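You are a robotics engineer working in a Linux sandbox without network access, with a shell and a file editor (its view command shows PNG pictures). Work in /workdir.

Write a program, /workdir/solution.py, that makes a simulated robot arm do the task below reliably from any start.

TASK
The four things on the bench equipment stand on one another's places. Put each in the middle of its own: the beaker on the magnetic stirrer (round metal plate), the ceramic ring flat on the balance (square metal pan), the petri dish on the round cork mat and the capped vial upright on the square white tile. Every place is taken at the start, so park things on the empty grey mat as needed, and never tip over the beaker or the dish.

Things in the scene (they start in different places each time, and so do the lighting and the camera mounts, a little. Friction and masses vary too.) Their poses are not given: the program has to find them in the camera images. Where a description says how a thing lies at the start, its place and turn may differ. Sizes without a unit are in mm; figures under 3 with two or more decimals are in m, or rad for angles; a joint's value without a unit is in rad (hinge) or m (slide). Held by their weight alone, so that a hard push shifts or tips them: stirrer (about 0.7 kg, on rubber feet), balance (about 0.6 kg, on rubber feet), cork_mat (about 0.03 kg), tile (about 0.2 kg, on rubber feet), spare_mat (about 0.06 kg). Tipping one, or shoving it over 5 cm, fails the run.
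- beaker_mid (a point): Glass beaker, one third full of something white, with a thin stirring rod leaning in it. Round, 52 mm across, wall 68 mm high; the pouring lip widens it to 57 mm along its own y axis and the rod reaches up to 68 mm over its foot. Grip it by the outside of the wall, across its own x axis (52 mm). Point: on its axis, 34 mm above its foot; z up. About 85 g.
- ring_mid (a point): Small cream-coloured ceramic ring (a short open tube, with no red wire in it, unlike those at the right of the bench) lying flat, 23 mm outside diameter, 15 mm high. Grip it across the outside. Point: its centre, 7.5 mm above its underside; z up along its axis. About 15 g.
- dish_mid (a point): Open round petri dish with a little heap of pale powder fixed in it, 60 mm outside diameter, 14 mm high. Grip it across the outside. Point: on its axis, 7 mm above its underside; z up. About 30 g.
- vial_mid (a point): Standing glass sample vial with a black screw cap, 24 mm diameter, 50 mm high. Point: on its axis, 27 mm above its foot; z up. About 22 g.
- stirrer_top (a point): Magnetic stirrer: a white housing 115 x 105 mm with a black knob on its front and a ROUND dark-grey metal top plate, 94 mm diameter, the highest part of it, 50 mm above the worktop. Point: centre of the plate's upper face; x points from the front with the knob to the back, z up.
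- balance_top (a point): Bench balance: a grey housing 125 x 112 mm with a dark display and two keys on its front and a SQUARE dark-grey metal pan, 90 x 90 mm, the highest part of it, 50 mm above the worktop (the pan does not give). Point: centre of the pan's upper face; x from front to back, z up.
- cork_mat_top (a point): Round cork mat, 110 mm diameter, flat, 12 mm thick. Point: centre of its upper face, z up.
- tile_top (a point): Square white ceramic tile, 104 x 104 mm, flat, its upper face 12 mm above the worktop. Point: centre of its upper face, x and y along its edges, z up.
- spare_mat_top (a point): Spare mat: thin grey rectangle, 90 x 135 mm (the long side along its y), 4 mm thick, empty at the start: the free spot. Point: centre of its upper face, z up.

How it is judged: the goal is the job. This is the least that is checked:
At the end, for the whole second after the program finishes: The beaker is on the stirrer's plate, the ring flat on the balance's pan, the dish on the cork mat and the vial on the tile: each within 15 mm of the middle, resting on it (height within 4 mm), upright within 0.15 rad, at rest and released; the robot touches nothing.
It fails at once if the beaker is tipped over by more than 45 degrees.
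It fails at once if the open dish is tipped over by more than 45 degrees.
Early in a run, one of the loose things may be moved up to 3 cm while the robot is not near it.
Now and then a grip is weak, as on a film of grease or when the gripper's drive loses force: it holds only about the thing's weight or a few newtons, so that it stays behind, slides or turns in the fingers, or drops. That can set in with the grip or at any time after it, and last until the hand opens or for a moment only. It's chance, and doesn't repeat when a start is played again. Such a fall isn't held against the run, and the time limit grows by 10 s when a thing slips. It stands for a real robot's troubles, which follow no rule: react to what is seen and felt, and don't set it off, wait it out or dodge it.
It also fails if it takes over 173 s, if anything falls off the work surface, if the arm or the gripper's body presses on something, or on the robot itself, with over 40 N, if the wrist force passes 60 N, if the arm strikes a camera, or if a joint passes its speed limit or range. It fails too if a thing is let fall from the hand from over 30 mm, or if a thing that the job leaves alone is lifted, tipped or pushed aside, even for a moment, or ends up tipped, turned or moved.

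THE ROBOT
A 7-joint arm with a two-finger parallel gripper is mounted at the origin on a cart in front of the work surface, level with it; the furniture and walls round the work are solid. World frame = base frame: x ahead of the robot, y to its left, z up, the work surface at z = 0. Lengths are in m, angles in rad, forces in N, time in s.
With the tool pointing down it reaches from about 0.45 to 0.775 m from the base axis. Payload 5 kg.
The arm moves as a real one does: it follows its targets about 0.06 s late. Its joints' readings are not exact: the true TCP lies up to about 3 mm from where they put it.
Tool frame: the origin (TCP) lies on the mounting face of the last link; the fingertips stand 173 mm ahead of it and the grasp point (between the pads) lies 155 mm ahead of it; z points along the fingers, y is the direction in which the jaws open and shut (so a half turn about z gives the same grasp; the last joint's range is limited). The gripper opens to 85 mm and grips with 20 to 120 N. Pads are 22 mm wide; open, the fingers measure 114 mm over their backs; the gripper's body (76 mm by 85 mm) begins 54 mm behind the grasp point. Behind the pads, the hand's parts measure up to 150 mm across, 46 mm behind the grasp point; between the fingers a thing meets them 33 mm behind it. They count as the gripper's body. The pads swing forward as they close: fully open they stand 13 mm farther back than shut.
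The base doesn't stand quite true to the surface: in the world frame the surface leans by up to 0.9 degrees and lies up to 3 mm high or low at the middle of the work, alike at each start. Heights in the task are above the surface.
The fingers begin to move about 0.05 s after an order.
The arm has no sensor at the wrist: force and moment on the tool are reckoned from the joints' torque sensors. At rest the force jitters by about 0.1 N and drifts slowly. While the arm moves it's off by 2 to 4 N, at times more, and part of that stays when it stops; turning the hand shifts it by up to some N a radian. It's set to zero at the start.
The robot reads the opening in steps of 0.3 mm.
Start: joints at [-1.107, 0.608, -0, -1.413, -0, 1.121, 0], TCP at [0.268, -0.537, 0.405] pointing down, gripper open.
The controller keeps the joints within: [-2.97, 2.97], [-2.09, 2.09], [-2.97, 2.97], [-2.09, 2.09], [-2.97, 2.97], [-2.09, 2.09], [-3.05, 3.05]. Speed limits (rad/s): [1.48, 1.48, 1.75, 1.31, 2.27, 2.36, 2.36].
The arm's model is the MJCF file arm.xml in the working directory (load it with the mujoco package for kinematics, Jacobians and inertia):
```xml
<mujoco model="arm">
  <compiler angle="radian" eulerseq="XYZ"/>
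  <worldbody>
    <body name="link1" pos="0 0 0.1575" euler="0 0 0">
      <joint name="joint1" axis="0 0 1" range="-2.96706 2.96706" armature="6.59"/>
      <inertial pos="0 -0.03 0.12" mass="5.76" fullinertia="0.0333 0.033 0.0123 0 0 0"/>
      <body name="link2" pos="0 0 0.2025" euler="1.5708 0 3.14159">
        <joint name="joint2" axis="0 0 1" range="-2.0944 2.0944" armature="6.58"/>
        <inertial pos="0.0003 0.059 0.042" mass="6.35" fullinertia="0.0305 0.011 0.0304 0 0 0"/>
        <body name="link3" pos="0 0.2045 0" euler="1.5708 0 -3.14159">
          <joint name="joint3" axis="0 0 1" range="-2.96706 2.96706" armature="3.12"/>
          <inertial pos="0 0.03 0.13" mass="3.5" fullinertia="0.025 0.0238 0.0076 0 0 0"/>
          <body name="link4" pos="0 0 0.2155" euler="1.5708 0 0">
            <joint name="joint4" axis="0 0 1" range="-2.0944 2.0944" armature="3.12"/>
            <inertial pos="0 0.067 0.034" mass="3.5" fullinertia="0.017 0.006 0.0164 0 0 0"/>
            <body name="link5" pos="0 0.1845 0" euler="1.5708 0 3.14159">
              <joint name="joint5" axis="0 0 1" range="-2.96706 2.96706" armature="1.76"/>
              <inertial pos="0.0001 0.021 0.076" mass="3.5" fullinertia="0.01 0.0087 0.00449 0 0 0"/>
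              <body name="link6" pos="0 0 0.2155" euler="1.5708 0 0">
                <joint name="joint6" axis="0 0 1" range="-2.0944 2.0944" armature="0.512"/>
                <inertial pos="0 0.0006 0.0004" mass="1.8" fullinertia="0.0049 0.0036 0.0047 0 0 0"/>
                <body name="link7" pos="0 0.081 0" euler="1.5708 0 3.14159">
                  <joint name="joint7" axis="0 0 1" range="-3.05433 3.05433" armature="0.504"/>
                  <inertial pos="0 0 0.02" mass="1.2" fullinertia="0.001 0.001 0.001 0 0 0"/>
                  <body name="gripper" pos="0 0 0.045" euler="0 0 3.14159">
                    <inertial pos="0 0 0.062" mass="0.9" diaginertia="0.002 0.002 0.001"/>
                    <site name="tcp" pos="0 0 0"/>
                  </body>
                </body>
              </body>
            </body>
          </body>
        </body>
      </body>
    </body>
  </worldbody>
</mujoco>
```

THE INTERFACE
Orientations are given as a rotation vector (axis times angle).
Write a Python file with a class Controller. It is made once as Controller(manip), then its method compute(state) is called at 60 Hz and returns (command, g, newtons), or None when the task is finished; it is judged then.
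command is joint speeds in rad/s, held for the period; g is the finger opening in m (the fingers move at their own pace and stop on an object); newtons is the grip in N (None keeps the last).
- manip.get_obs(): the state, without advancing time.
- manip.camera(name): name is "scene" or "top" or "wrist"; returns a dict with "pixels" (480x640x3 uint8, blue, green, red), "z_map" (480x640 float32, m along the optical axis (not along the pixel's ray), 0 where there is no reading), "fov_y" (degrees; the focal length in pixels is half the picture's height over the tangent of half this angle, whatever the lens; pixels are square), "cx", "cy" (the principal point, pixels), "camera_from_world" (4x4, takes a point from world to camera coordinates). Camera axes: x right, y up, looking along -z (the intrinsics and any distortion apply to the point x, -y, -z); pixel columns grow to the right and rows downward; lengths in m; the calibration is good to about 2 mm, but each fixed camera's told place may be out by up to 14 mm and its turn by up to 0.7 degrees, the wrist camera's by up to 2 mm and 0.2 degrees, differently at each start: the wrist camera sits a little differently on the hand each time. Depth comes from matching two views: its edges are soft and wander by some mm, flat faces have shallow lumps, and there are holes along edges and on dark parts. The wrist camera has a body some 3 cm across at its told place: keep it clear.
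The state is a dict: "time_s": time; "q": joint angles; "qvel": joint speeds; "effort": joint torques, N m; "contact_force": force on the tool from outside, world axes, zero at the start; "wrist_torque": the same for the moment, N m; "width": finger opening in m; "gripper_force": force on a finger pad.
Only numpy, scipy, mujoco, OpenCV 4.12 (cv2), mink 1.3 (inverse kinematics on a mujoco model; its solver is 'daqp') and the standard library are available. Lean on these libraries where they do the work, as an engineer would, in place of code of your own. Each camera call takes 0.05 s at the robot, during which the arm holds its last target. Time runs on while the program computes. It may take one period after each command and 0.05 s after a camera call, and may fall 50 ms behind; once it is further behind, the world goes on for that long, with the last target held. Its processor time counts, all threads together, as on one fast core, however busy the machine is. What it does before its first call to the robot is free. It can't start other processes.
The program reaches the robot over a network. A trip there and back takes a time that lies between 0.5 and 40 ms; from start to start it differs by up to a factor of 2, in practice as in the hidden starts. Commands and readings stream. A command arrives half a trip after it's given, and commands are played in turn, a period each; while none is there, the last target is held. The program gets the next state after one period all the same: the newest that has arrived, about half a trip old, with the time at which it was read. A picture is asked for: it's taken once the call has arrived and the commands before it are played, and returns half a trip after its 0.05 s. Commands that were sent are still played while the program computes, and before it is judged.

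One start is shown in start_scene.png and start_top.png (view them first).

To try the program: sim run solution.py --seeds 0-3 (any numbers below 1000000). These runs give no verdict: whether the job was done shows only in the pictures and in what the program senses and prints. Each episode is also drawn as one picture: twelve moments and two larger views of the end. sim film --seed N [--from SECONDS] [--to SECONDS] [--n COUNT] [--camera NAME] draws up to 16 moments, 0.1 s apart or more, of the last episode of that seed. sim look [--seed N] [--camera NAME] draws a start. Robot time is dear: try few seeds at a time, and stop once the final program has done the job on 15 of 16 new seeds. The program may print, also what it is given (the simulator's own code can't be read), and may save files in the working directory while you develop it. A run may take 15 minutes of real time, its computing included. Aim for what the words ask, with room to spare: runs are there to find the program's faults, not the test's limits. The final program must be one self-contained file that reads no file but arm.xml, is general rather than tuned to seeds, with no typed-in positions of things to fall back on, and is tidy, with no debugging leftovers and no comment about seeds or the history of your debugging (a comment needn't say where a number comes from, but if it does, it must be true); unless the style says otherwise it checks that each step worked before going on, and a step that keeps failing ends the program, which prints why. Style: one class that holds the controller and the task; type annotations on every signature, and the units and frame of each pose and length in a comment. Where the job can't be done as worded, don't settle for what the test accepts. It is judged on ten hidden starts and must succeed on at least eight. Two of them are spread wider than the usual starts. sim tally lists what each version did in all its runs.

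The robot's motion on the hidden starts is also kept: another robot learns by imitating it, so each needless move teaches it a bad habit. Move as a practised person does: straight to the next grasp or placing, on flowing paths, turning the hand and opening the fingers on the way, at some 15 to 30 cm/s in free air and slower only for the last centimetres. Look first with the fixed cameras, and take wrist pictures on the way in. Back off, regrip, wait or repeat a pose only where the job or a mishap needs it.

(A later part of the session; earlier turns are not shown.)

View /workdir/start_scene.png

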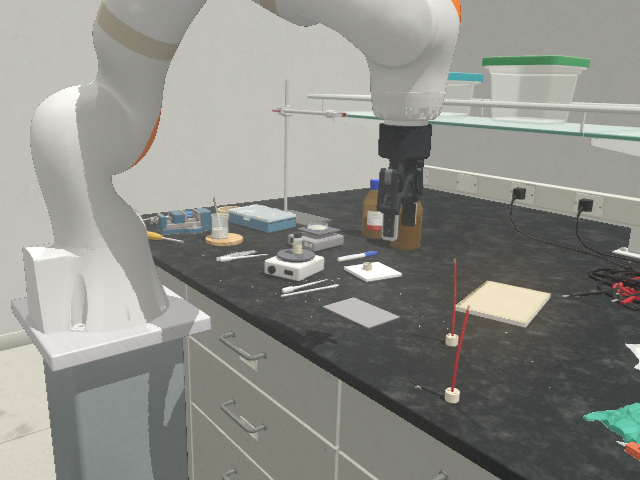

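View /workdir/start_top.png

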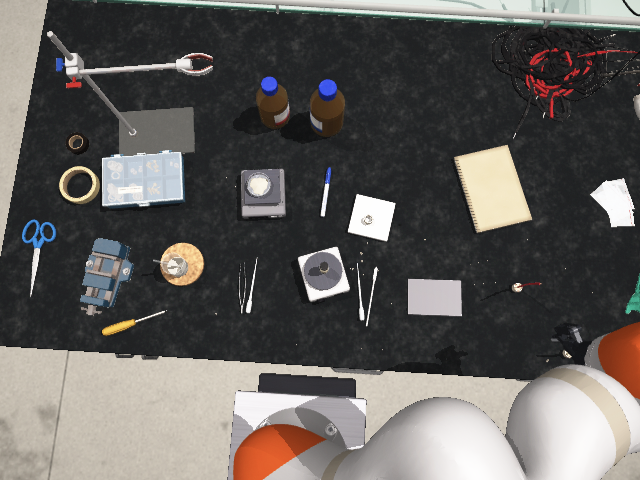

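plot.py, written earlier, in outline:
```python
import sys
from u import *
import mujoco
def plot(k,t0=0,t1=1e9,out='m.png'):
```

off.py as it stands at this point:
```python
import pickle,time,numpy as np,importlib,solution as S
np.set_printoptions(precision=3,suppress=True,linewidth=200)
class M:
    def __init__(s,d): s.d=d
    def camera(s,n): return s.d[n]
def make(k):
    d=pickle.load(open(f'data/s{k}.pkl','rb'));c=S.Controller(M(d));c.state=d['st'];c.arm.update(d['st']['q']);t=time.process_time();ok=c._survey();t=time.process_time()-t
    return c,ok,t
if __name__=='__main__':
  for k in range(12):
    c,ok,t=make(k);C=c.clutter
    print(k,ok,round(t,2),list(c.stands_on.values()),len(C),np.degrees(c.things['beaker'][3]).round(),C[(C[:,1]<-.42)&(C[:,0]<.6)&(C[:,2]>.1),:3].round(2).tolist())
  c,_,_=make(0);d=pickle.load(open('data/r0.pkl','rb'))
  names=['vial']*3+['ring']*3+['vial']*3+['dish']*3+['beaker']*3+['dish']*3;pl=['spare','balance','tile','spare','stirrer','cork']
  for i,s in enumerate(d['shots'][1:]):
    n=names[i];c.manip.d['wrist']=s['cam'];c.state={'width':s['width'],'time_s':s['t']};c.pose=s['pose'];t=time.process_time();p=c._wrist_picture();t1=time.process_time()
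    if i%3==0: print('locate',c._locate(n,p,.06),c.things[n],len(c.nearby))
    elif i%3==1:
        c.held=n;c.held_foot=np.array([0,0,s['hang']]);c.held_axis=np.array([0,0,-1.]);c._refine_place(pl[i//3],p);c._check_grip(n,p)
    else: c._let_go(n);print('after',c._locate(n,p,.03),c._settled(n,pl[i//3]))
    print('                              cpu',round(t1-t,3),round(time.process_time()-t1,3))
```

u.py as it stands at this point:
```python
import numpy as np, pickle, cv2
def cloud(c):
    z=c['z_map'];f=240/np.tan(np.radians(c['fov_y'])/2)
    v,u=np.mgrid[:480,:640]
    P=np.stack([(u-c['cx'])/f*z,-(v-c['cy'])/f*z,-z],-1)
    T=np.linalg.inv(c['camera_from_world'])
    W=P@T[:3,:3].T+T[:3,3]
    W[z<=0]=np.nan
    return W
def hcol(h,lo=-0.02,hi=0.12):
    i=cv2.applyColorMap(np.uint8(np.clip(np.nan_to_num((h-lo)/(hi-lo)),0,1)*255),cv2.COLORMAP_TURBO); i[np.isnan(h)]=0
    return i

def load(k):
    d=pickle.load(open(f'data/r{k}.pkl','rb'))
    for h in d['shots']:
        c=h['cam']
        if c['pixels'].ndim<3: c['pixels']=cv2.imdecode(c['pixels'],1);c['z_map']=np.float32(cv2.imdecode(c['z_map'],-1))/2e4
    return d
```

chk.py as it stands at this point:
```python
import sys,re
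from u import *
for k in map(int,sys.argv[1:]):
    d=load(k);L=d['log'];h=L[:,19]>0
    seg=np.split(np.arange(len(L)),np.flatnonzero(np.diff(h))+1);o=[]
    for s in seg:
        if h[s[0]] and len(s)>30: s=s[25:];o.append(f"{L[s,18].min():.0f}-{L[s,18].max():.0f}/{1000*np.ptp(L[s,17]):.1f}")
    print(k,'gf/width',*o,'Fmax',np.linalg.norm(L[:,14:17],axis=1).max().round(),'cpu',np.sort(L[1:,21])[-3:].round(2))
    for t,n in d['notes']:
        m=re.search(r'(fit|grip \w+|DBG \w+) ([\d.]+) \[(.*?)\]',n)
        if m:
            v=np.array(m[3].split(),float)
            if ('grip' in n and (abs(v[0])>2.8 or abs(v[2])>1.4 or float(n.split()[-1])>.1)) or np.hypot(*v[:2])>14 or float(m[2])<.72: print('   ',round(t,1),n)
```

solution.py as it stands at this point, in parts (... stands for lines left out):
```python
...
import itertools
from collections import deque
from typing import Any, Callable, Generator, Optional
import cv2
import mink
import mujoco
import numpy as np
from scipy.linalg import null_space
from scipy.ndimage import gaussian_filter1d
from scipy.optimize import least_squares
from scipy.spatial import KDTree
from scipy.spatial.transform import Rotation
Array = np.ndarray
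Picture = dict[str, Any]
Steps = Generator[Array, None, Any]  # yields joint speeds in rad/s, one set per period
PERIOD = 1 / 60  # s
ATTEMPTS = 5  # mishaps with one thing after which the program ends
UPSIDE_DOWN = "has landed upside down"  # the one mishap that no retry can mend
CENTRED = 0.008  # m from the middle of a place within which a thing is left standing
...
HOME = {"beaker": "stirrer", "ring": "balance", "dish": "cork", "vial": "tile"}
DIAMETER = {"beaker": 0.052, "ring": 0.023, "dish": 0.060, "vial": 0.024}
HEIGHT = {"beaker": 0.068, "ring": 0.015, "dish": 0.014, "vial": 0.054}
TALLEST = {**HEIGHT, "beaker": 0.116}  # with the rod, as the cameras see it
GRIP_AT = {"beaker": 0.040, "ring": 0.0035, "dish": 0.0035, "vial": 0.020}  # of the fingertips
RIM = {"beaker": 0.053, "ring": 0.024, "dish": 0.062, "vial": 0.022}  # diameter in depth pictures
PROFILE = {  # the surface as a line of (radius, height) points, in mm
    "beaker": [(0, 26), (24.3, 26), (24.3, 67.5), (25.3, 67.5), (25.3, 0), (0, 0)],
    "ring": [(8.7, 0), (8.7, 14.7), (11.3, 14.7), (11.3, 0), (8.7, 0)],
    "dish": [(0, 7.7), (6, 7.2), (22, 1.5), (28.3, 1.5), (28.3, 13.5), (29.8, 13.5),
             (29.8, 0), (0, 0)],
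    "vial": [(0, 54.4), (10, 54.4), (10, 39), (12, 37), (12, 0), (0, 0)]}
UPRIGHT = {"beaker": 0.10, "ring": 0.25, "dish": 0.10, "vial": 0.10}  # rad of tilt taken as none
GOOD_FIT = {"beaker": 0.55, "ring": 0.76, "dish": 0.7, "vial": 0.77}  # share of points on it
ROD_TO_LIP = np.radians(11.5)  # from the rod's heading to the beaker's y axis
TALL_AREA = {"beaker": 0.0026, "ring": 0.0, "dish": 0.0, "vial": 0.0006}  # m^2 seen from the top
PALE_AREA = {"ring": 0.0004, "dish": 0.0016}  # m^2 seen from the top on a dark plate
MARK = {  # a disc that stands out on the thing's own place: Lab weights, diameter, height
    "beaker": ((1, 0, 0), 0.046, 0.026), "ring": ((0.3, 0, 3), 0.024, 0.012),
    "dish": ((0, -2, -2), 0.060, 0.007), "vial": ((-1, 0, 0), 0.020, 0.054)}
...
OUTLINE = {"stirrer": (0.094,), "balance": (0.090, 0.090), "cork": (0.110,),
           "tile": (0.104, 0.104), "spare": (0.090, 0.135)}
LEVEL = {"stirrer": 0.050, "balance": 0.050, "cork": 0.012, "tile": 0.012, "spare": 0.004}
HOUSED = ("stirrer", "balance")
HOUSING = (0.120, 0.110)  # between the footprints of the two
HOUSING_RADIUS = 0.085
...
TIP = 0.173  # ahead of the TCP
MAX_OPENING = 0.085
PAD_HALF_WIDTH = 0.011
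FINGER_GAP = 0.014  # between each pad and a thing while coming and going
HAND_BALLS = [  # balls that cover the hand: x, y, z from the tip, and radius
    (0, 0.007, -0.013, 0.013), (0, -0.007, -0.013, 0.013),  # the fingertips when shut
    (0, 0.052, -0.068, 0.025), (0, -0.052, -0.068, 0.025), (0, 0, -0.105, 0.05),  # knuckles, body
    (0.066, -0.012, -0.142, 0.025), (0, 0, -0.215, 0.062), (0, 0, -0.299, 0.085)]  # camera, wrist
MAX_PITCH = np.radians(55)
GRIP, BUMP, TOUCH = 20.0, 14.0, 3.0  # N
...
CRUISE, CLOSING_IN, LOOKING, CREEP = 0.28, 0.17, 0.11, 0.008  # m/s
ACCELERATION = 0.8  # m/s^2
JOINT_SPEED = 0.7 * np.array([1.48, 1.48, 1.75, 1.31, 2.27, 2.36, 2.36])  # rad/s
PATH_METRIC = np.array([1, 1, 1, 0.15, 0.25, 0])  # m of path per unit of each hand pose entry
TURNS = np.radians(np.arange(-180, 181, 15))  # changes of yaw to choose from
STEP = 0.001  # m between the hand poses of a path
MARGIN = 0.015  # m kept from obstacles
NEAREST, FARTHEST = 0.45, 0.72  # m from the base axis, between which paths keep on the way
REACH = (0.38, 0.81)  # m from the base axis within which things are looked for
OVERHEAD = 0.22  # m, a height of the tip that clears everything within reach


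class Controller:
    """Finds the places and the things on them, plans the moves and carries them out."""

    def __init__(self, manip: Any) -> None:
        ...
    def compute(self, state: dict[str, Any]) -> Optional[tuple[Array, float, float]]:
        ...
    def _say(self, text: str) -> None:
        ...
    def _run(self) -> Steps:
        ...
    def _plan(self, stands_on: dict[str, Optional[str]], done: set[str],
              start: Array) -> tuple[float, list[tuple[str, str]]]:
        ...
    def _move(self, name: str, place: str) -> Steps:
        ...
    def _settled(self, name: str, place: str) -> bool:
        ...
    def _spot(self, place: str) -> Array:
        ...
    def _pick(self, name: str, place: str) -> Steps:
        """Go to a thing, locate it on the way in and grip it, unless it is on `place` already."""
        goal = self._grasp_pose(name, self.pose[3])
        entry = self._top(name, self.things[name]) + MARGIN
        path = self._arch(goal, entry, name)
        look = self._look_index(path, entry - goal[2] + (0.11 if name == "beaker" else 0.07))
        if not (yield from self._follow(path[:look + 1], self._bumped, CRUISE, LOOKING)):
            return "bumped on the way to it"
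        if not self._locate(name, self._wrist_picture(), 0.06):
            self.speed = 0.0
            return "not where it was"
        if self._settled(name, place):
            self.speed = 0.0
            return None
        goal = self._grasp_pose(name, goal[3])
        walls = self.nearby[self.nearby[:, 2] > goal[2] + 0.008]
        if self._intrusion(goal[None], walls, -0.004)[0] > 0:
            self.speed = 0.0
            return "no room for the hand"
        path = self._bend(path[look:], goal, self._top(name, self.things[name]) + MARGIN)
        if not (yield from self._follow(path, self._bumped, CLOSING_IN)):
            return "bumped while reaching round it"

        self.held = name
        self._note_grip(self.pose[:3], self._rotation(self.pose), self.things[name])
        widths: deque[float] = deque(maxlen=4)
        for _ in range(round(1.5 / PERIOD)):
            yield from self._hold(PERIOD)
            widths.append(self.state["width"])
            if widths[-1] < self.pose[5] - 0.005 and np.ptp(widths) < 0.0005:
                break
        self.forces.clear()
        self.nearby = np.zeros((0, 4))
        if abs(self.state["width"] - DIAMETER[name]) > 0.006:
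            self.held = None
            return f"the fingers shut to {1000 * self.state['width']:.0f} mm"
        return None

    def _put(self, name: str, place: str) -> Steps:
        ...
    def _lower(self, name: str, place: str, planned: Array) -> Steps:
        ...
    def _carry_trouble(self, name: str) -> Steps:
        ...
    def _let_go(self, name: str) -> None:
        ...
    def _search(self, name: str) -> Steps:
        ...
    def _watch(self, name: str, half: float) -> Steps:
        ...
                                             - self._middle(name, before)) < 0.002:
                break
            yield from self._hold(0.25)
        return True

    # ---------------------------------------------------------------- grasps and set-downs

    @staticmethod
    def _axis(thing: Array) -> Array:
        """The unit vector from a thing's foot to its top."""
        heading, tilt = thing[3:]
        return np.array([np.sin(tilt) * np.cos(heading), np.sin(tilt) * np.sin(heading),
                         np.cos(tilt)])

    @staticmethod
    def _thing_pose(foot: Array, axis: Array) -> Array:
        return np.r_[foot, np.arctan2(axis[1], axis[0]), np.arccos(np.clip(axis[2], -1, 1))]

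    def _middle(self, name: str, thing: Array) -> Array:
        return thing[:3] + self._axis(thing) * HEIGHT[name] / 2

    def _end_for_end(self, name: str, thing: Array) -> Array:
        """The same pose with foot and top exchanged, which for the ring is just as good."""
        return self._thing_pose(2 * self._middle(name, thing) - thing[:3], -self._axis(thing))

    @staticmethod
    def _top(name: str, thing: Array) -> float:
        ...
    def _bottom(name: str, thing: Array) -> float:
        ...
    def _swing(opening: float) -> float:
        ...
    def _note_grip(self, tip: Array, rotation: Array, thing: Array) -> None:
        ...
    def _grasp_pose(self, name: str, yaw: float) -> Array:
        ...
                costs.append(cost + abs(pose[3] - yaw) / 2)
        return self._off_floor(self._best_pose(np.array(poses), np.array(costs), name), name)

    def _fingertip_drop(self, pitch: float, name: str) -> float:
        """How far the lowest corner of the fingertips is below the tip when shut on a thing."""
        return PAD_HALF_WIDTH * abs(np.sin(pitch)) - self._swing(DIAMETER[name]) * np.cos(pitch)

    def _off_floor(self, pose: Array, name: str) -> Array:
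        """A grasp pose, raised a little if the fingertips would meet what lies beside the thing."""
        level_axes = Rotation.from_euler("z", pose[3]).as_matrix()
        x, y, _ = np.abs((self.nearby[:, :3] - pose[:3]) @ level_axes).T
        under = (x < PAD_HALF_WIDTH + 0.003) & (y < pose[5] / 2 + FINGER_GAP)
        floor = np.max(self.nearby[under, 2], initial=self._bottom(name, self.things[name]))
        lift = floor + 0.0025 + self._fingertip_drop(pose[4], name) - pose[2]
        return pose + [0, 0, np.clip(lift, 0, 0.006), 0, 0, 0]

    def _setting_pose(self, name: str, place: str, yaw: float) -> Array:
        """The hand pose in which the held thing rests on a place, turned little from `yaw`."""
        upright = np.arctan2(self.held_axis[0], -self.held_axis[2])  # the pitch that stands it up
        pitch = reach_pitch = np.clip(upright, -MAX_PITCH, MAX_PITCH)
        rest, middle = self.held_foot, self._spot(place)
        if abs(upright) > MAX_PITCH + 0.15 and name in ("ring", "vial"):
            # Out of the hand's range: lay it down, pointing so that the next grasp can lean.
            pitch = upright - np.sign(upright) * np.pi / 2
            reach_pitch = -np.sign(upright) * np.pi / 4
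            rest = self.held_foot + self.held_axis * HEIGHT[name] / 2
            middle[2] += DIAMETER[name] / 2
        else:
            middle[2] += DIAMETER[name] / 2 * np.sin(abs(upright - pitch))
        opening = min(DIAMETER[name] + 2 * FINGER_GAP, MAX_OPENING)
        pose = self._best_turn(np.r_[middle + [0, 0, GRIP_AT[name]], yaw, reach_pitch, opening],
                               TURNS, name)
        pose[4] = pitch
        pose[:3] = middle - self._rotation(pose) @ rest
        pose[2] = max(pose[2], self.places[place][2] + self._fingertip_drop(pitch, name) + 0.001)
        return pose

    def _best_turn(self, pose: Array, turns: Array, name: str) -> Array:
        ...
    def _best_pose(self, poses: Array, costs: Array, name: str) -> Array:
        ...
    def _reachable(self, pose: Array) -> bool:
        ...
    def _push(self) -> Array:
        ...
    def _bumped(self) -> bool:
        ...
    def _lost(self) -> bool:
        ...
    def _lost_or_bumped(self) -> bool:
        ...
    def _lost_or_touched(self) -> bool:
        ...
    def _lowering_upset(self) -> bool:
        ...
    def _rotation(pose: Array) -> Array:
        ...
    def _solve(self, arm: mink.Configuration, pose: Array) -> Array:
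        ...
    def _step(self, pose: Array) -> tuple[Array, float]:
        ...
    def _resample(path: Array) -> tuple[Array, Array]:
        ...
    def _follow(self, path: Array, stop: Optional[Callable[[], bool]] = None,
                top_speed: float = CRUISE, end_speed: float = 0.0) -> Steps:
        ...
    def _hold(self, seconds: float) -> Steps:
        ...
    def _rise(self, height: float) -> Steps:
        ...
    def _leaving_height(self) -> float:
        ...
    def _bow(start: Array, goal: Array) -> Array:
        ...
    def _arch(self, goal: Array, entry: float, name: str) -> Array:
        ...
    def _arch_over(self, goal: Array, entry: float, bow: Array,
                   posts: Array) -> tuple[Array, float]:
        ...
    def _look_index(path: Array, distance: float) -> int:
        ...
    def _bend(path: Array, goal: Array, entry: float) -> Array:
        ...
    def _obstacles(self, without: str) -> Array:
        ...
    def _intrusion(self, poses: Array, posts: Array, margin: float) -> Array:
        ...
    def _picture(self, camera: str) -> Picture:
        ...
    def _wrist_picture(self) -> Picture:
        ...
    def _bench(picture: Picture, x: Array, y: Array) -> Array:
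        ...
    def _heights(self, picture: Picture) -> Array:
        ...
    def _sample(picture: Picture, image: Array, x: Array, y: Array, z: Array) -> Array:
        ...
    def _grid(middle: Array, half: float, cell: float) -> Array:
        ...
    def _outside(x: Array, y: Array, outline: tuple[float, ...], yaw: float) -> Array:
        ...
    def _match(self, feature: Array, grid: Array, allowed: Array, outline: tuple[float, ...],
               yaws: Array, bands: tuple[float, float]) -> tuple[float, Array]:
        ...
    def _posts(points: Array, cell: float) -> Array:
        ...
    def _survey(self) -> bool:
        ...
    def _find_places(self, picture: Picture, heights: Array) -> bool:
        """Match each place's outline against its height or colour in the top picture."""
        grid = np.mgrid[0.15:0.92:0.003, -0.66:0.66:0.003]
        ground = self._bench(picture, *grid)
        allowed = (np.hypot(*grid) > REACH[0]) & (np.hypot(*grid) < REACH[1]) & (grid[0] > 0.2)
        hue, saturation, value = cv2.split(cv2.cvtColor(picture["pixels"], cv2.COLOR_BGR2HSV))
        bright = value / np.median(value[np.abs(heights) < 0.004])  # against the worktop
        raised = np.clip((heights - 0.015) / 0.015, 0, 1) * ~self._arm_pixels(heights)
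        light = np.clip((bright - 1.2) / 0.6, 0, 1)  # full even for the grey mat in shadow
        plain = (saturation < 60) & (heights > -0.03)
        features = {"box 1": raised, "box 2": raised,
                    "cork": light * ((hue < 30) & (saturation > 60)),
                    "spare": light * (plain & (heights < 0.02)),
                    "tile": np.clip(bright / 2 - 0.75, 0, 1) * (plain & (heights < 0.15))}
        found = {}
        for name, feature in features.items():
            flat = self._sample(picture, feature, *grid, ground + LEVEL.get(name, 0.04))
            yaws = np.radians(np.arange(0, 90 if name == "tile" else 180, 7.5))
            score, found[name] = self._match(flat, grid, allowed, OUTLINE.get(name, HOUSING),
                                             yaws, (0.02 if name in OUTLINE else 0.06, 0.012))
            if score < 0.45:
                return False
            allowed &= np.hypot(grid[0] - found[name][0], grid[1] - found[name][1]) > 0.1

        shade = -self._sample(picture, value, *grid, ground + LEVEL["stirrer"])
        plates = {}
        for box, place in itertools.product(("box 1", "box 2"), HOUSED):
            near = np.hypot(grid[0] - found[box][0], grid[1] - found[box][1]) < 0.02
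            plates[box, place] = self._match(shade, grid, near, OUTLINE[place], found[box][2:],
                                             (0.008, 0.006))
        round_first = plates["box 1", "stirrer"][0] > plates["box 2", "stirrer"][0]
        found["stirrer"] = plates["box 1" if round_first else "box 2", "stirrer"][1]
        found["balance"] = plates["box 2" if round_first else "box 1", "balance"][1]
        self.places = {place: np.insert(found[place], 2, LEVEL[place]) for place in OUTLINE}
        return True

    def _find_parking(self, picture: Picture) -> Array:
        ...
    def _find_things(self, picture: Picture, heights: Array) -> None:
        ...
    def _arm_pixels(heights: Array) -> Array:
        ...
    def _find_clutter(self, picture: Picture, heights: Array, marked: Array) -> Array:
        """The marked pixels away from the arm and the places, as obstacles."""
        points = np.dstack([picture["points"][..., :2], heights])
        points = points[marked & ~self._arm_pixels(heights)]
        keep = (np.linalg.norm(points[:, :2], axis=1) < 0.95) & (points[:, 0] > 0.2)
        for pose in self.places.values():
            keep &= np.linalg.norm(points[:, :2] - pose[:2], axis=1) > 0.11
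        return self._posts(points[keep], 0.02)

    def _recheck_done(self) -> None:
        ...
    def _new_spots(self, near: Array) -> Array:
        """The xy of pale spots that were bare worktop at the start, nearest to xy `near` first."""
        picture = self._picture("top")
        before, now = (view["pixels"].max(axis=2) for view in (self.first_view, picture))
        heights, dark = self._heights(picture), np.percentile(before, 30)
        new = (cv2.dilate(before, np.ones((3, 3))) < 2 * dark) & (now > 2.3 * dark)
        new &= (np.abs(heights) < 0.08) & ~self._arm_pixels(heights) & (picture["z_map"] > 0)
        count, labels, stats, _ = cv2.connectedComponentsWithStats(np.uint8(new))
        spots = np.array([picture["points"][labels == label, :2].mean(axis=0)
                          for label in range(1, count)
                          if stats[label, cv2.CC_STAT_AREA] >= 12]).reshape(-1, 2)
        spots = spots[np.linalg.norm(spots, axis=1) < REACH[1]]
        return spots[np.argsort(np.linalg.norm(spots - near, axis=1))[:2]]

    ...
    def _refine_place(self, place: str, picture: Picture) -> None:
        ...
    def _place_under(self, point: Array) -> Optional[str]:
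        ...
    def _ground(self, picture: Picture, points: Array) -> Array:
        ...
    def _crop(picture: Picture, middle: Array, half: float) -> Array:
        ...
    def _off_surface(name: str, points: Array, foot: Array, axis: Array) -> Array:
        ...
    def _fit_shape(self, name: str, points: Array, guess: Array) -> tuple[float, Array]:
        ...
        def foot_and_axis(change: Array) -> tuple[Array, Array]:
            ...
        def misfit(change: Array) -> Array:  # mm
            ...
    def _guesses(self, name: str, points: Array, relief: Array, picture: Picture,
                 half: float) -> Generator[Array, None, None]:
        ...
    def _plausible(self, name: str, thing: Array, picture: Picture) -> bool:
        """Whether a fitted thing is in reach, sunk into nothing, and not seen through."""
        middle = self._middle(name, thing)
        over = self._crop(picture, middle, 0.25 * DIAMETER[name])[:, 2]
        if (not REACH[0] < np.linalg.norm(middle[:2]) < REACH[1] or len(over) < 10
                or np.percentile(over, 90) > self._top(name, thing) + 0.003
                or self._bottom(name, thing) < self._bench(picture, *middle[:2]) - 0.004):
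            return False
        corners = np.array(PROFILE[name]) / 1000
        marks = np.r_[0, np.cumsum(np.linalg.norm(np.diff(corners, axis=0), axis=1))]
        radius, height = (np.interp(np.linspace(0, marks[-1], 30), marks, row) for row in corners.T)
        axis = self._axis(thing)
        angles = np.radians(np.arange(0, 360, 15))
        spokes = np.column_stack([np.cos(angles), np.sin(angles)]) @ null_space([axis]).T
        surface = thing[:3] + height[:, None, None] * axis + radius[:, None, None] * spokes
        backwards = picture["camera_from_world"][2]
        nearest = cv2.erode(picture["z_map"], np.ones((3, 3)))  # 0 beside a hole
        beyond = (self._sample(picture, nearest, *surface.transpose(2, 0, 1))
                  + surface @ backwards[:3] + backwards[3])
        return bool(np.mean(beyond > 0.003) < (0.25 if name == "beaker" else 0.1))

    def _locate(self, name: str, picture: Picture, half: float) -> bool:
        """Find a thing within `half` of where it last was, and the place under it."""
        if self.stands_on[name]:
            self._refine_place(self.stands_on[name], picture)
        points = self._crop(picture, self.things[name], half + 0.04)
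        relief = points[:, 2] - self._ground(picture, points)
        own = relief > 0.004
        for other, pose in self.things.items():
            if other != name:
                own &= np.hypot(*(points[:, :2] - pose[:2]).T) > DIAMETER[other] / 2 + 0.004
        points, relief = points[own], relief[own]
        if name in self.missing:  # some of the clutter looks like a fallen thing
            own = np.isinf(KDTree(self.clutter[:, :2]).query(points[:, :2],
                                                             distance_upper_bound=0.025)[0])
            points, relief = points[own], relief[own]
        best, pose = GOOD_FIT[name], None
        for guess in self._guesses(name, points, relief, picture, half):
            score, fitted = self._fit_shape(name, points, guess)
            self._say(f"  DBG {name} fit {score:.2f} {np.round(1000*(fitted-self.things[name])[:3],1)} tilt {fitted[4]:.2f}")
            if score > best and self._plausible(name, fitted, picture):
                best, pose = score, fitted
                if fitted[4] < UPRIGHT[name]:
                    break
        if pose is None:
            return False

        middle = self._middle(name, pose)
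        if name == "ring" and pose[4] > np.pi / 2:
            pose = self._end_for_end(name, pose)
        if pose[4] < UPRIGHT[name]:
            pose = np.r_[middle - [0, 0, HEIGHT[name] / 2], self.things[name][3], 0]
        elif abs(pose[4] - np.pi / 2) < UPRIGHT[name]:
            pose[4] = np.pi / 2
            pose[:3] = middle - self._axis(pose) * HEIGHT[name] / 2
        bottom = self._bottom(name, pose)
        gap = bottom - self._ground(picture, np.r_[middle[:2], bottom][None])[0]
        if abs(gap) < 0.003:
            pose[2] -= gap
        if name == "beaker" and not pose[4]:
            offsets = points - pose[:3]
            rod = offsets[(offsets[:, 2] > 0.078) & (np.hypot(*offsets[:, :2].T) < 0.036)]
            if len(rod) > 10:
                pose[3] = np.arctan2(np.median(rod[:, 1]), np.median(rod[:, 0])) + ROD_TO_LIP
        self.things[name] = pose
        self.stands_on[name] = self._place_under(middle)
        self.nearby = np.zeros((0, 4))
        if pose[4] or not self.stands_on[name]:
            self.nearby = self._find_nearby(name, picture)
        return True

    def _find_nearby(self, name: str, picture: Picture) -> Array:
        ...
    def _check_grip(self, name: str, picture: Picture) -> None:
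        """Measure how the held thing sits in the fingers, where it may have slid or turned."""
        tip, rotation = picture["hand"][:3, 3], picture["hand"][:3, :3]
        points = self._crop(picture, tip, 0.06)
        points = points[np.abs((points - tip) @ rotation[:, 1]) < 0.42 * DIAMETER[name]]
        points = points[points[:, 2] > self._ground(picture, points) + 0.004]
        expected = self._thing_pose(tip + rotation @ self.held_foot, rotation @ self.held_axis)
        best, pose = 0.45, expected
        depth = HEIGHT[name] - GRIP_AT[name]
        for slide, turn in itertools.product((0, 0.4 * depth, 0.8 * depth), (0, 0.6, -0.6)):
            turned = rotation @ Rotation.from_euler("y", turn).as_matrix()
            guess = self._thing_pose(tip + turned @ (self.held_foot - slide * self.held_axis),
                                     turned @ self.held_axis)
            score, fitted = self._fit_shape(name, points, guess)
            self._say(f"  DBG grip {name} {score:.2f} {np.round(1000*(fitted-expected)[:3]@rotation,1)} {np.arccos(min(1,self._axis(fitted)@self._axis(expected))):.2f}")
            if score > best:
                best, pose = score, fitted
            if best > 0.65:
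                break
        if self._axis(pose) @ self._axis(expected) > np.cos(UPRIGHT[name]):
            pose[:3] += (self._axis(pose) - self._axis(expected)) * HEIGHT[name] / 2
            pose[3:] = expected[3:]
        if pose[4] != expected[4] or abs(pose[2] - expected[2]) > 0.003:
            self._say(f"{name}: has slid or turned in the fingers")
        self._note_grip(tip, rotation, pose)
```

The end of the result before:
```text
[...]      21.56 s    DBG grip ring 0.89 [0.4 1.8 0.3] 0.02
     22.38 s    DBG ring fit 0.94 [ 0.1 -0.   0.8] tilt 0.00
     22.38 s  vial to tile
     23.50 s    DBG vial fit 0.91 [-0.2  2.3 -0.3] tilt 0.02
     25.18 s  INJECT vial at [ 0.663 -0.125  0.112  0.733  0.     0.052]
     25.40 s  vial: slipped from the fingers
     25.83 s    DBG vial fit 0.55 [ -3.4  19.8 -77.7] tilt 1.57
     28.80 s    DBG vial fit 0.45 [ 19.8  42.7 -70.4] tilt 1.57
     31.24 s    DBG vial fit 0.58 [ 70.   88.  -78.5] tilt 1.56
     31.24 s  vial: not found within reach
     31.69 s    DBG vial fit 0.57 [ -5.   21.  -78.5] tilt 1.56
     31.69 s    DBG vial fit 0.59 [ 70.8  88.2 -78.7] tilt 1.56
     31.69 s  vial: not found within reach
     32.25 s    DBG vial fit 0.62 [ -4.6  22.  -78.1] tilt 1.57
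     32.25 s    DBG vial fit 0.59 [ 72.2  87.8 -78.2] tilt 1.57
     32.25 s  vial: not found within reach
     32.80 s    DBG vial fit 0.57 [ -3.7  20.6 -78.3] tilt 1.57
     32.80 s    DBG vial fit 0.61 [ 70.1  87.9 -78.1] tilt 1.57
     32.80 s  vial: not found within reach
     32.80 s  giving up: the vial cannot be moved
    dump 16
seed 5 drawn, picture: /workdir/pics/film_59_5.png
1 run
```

```bash
cd /workdir; python -c "
from plot import *
d=load(16)
i=[i for i,s in enumerate(d['shots']) if s['camera']=='wrist' and s['t']>25.5][:3];print(i,[d['shots'][j]['pose'].round(2) for j in i])
shots(16,i,full=True)"
```

View /workdir/m2.png

```text
[19, 21, 22] [array([ 0.66, -0.07,  0.14,  0.73,  0.  ,  0.05]), array([ 0.11, -0.44,  0.22,  0.73,  0.  ,  0.08]), array([ 0.58, -0.14,  0.22,  0.73,  0.  ,  0.08])]
```

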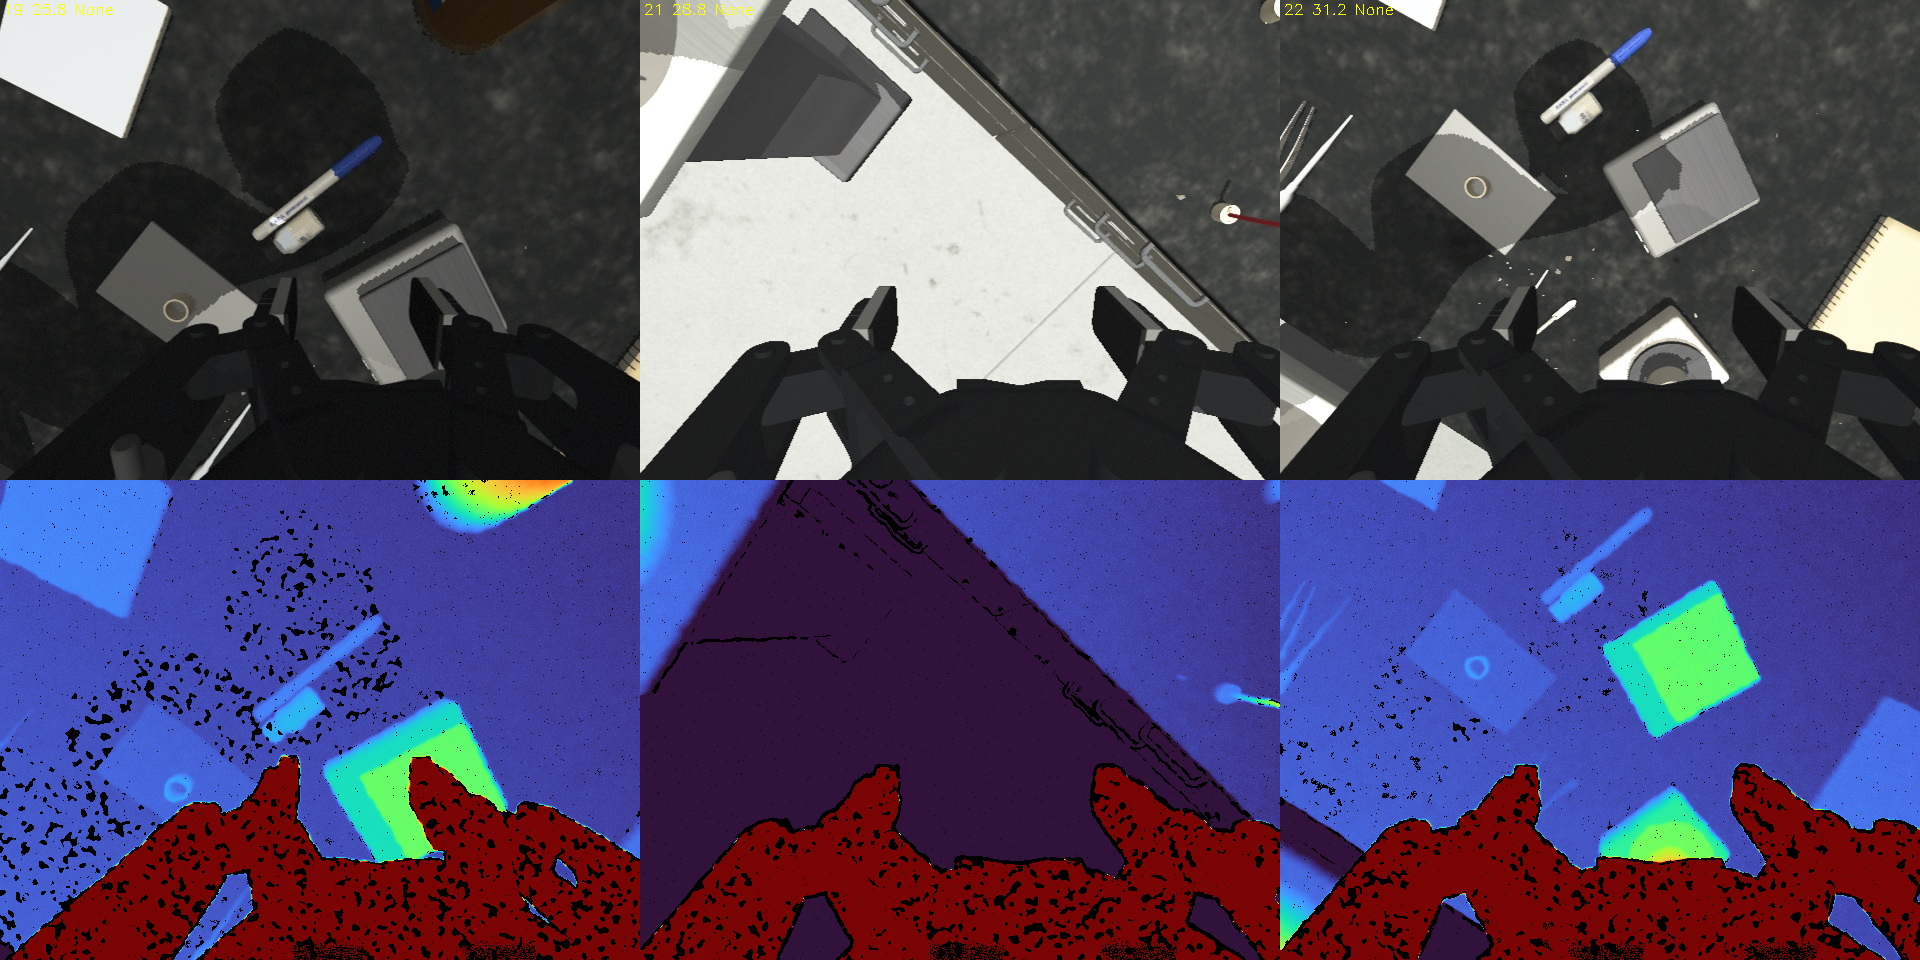

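```bash
cd /workdir; python - <<'E'
s=open('solution.py').read()
def rep(a,b,n=1):
    global s
    assert s.count(a)==n,(a,s.count(a)); s=s.replace(a,b)
rep('''            score, fitted = self._fit_shape(name, points, guess)
            self._say(f"  DBG {name} fit''','''            low = 0.55 * DIAMETER[name] if guess[4] == np.pi / 2 else 0.2 * HEIGHT[name]
            score, fitted = self._fit_shape(name, points[relief > low], guess)
            self._say(f"  DBG {name} fit''')
rep('''        spots = spots[np.linalg.norm(spots, axis=1) < REACH[1]]
''','''        spots = spots[self._in_reach(*spots.T)]
''')
rep('''(np.hypot(*grid) > REACH[0]) & (np.hypot(*grid) < REACH[1]) & (grid[0] > 0.2)''','self._in_reach(*grid)')
rep('''not REACH[0] < np.linalg.norm(middle[:2]) < REACH[1] or''','not self._in_reach(*middle[:2]) or')
rep('''    @staticmethod
    def _grid(''','''    @staticmethod
    def _in_reach(x: Array, y: Array) -> Array:
        """Whether positions are on the part of the worktop where the arm can work."""
        return (np.hypot(x, y) > REACH[0]) & (np.hypot(x, y) < REACH[1]) & (x > BENCH_EDGE)

    @staticmethod
    def _grid(''')
rep("(points[:, 0] > 0.2)","(points[:, 0] > BENCH_EDGE)")
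rep("OVERHEAD = 0.22","BENCH_EDGE = 0.24  # m, the x beyond which the worktop lies\nOVERHEAD = 0.22")
a=s.index("    def _off_floor");b=s.index("    def _setting_pose")
s=s[:a]+'''    def _lift_needed(self, pose: Array, name: str) -> float:
        """By how much a grasp must be raised for the fingertips to miss what is beside a thing."""
        level_axes = Rotation.from_euler("z", pose[3]).as_matrix()
        x, y, _ = np.abs((self.nearby[:, :3] - pose[:3]) @ level_axes).T
        under = (x < PAD_HALF_WIDTH + 0.003) & (y < pose[5] / 2 + FINGER_GAP)
        floor = np.max(self.nearby[under, 2], initial=self._bottom(name, self.things[name]))
        return floor + 0.0025 + self._fingertip_drop(pose[4], name) - pose[2]

    def _off_floor(self, pose: Array, name: str) -> Array:
        """A grasp pose, raised as needed but no more than still leaves a good grip."""
        return pose + [0, 0, np.clip(self._lift_needed(pose, name), 0, 0.006), 0, 0, 0]

'''+s[b:]
rep('''        if self._intrusion(goal[None], walls, -0.004)[0] > 0:''','''        if self._lift_needed(goal, name) > 0.002 or self._intrusion(goal[None], walls, -0.004)[0]:''')
open('solution.py','w').write(s)
E
cat > t2.py <<'E'
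from off import *
from u import load
import copy
d=load(16);sh=d['shots'];c=S.Controller(M({'wrist':sh[0]['cam'],'top':sh[1]['cam']}));c.arm.update(d['log'][0,1:8]);c._survey()
for i in (19,22):
    s=sh[i];c.manip.d['wrist']=s['cam'];c.state={'width':s['width'],'time_s':s['t']};c.places=copy.deepcopy(s['places']);c.things=copy.deepcopy(s['things']);c.stands_on=dict(s['on']);c.measured=set(c.places);c.missing={'vial'};c.pose=s['pose']
    c.arm.update(d['log'][np.searchsorted(d['log'][:,0],s['t']),1:8])
    print(c._locate('vial',c._wrist_picture(),.2),c.things['vial']);g=c._grasp_pose('vial',s['pose'][3]);print(g,c._lift_needed(g,'vial'))
E
python t2.py;  OMP_NUM_THREADS=1 python fp.py 7 8 9 10 11 12 13 14
```

```text
 25.83 s    DBG vial template 0.0 0.03
 25.83 s    DBG vial template 1.6 0.81
 25.83 s    DBG vial fit 0.95 [ -3.7  19.8 -77.5] tilt 1.57
True [ 0.655 -0.05   0.013  2.993  1.571]
[ 0.628 -0.046  0.01  -0.148  0.     0.052] 0.007134295721079148
 31.24 s    DBG vial template 0.0 0.05
 31.24 s    DBG vial template 1.6 0.86
 31.24 s    DBG vial fit 0.92 [ 70.   87.5 -78.5] tilt 1.56
True [ 0.654 -0.049  0.012  2.954  1.571]
[ 0.628 -0.044  0.01  -0.187  0.     0.052] 0.0063190892578809926
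8 5 vial FALSE [ 0.691 -0.079  0.025  2.76   1.571] ['vial fit 0.82 [ 157.3 -182.2  -25.5] tilt 1.55']
8 10 vial FALSE [ 0.618 -0.153  0.024  1.289  1.571] ['vial fit 0.82 [  59.9 -146.     8.4] tilt 1.54']
8 12 vial FALSE [ 0.636 -0.103  0.025  1.241  1.571] ['vial fit 0.79 [  54.6 -204.3    9.3] tilt 1.54']
10 12 vial FALSE [ 0.635  0.218  0.028 -1.87   1.571] ['vial fit 0.82 [140.3 -69.9 -29. ] tilt 1.55']
10 18 vial FALSE [ 0.64   0.238  0.028 -1.867  1.571] ['vial fit 0.77 [160.1 -70.8  21. ] tilt 1.56']
12 4 ring FALSE [ 0.518 -0.255  0.013  2.667  0.41 ] ['ring fit 0.61 [142.   77.7 -10.2] tilt 0.77', 'ring fit 0.89 [ -78.7 -120.2    1.2] tilt 0.41']
14 8 vial FALSE [0.656 0.171 0.053 0.231 0.   ] ['vial fit 0.93 [21.4 12.6 -1.5] tilt 0.03']
380
('vial', np.False_) 26 [1 1 1 1] [1 1 1 1] [1. 1.]
('ring', np.False_) 22 [1 1 1 1] [1 1 1 1] [1. 1.]
('beaker', np.False_) 26 [1 1 1 1] [1 1 1 1] [1. 1.]
('dish', np.False_) 32 [1 1 1 1] [1 1 1 1] [1. 1.]
('vial', np.True_) 6 [1 1 1 1] [1 1 1 1] [1. 1.]
```

```bash
cd /workdir; python - <<'E'
s=open('solution.py').read()
a=s.index('        """Whether a fitted thing is in reach');b=s.index("        corners = np.array(PROFILE[name]) / 1000\n        marks")
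s=s[:a]+'''        """Whether a fitted thing is in reach, resting on something, bare, and not seen through."""
        middle, bottom = self._middle(name, thing), self._bottom(name, thing)
        floors = np.r_[self._bench(picture, *middle[:2]),
                       self._ground(picture, np.array([[*middle[:2], bottom]]))]
        over = self._crop(picture, middle, 0.25 * DIAMETER[name])[:, 2]
        if (not self._in_reach(*middle[:2]) or np.abs(floors - bottom).min() > 0.005
                or len(over) < 10 or np.percentile(over, 90) > self._top(name, thing) + 0.003):
            return False
'''+s[b:]
open('solution.py','w').write(s)
E
OMP_NUM_THREADS=1 python fp.py 6 7 8 9 10 11 12 13 14 15;  cat solution.py devtail.py > dev.py; sim run dev.py --seeds 40-47 > out.txt; grep -v DBG out.txt | grep -v " to [a-z]*$" | grep -v drawn; python chk.py $(seq 17 24)
```

```text
6 2 ring FALSE [ 0.456 -0.383  0.012  0.464  0.   ] ['ring fit 0.89 [ 14.1  26.9 -45. ] tilt 0.03']
6 12 dish FALSE [0.431 0.279 0.056 0.021 0.   ] ['dish fit 0.92 [  5.7   9.4 -68.3] tilt 0.02']
12 4 ring FALSE [ 0.518 -0.255  0.013  2.667  0.41 ] ['ring fit 0.61 [142.   77.7 -10.2] tilt 0.77', 'ring fit 0.89 [ -78.7 -120.2    1.2] tilt 0.41']
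14 8 vial FALSE [0.656 0.171 0.053 0.231 0.   ] ['vial fit 0.93 [21.4 12.6 -1.5] tilt 0.03']
15 2 vial FALSE [ 0.358 -0.397  0.051  0.464  0.   ] ['vial fit 0.91 [ 5.9 17.  -6.7] tilt 0.02']
miss 15 3 vial [0.382 0.18  0.059 0.464 0.   ] []
524
('ring', np.True_) 6 [1 1 1 1] [1 1 1 1] [1. 1.]
('ring', np.False_) 27 [1 1 1 1] [1 1 1 1] [1. 1.]
('dish', np.True_) 8 [1 1 1 1] [1 1 1 1] [1. 1.]
('vial', np.False_) 32 [1 1 1 1] [1 1 1 1] [1. 1.]
('beaker', np.False_) 28 [1 1 1 1] [1 1 1 1] [1. 1.]
('dish', np.False_) 34 [1 1 1 1] [1 1 1 1] [1. 1.]
('vial', np.True_) 12 [1 1 1 1] [1 1 1 1] [1. 1.]
seed 40: ran (37.48 s, 0.42 s of it while the program computed)
  peaks (forces smoothed over 0.04 s; joint_speed as a share of its limit): {'wrist_N': 8.66, 'joint_speed': 0.7}
  printed:
     36.04 s  all four things stand on their own places
    dump 20
seed 41: ran (36.09 s, 0.44 s of it while the program computed)
  peaks (forces smoothed over 0.04 s; joint_speed as a share of its limit): {'wrist_N': 14.82, 'joint_speed': 0.7}
  printed:
     34.63 s  all four things stand on their own places
    dump 17
seed 42: ran (35.05 s, 0.4 s of it while the program computed)
  peaks (forces smoothed over 0.04 s; joint_speed as a share of its limit): {'wrist_N': 13.97, 'joint_speed': 0.71}
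  printed:
     33.61 s  all four things stand on their own places
    dump 18
seed 43: ran (32.17 s, 0.39 s of it while the program computed)
  peaks (forces smoothed over 0.04 s; joint_speed as a share of its limit): {'wrist_N': 11.1, 'joint_speed': 0.64}
  printed:
     30.73 s  all four things stand on their own places
    dump 19
seed 44: ran (40.25 s, 0.42 s of it while the program computed)
  peaks (forces smoothed over 0.04 s; joint_speed as a share of its limit): {'wrist_N': 10.24, 'joint_speed': 0.7}
  printed:
     22.48 s  ring: seems to have been shifted
     38.79 s  all four things stand on their own places
    dump 23
seed 45: ran (32.31 s, 0.41 s of it while the program computed)
  peaks (forces smoothed over 0.04 s; joint_speed as a share of its limit): {'wrist_N': 13.39, 'joint_speed': 0.71}
  printed:
     19.42 s  ring: seems to have been shifted
     29.86 s  dish: has slid or turned in the fingers
     30.84 s  all four things stand on their own places
    dump 21
seed 46: ran (30.15 s, 0.41 s of it while the program computed)
  peaks (forces smoothed over 0.04 s; joint_speed as a share of its limit): {'wrist_N': 14.18, 'joint_speed': 0.7}
  printed:
     28.73 s  all four things stand on their own places
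    dump 22
seed 47: ran (28.74 s, 0.43 s of it while the program computed)
  peaks (forces smoothed over 0.04 s; joint_speed as a share of its limit): {'wrist_N': 10.57, 'joint_speed': 0.68}
  printed:
     27.32 s  all four things stand on their own places
    dump 24
8 run
17 gf/width 2-20/0.8 23-23/0.0 20-20/0.0 21-21/0.0 21-21/0.0 21-21/0.0 Fmax 24.0 cpu [0.05 0.05 0.06]
    20.1   DBG grip beaker 0.78 [ 3.5  0.7 -1.2] 0.04
18 gf/width 21-21/0.0 24-24/0.0 21-21/0.0 20-20/0.0 21-22/0.0 20-20/0.0 Fmax 22.0 cpu [0.06 0.06 0.07]
    25.6   DBG balance 1.46 [14.  -4.   0.8]
19 gf/width 22-22/0.0 20-20/0.0 22-22/0.0 23-24/0.0 21-21/0.0 23-23/0.0 Fmax 21.0 cpu [0.05 0.06 0.06]
20 gf/width 22-22/0.0 21-21/0.0 22-22/0.0 20-20/0.0 24-24/0.0 20-20/0.0 Fmax 17.0 cpu [0.06 0.06 0.07]
    2.4   DBG stirrer 1.37 [17.  12.5  0.4]
    11.9   DBG stirrer 0.69 [ 0.5 -2.5 -0.1]
    25.2   DBG spare 0.69 [-1.   0.5  0.1]
21 gf/width 20-20/0.0 24-24/0.0 20-20/0.0 22-22/0.0 21-21/0.0 19-27/0.8 Fmax 21.0 cpu [0.05 0.05 0.05]
    1.7   DBG tile 1.52 [-20.5   9.5   0.5]
    6.8   DBG balance 1.54 [18.5  0.5  0.2]
    23.6   DBG stirrer 0.68 [ 2. -4.  0.]
    29.9   DBG grip dish 0.96 [-0.4  1.6  6.4] 0.07
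22 gf/width 14-21/0.0 21-21/0.0 20-20/0.0 23-23/0.0 21-21/0.0 Fmax 23.0 cpu [0.05 0.05 0.06]
23 gf/width 20-20/0.0 21-22/0.0 20-20/0.0 24-24/0.0 21-21/0.0 22-22/0.0 Fmax 20.0 cpu [0.05 0.05 0.06]
    2.5   DBG cork 1.31 [-16.   -4.    0.1]
    8.4   DBG balance 1.36 [17.  -1.   0.7]
    25.2   DBG ring fit 0.93 [-14.3  -0.5  -0.4] tilt 0.01
24 gf/width 22-22/0.0 20-20/0.0 23-23/0.0 14-21/0.0 22-22/0.0 Fmax 18.0 cpu [0.05 0.05 0.06]
    1.4   DBG balance 1.57 [-16.  -16.    0.6]
```

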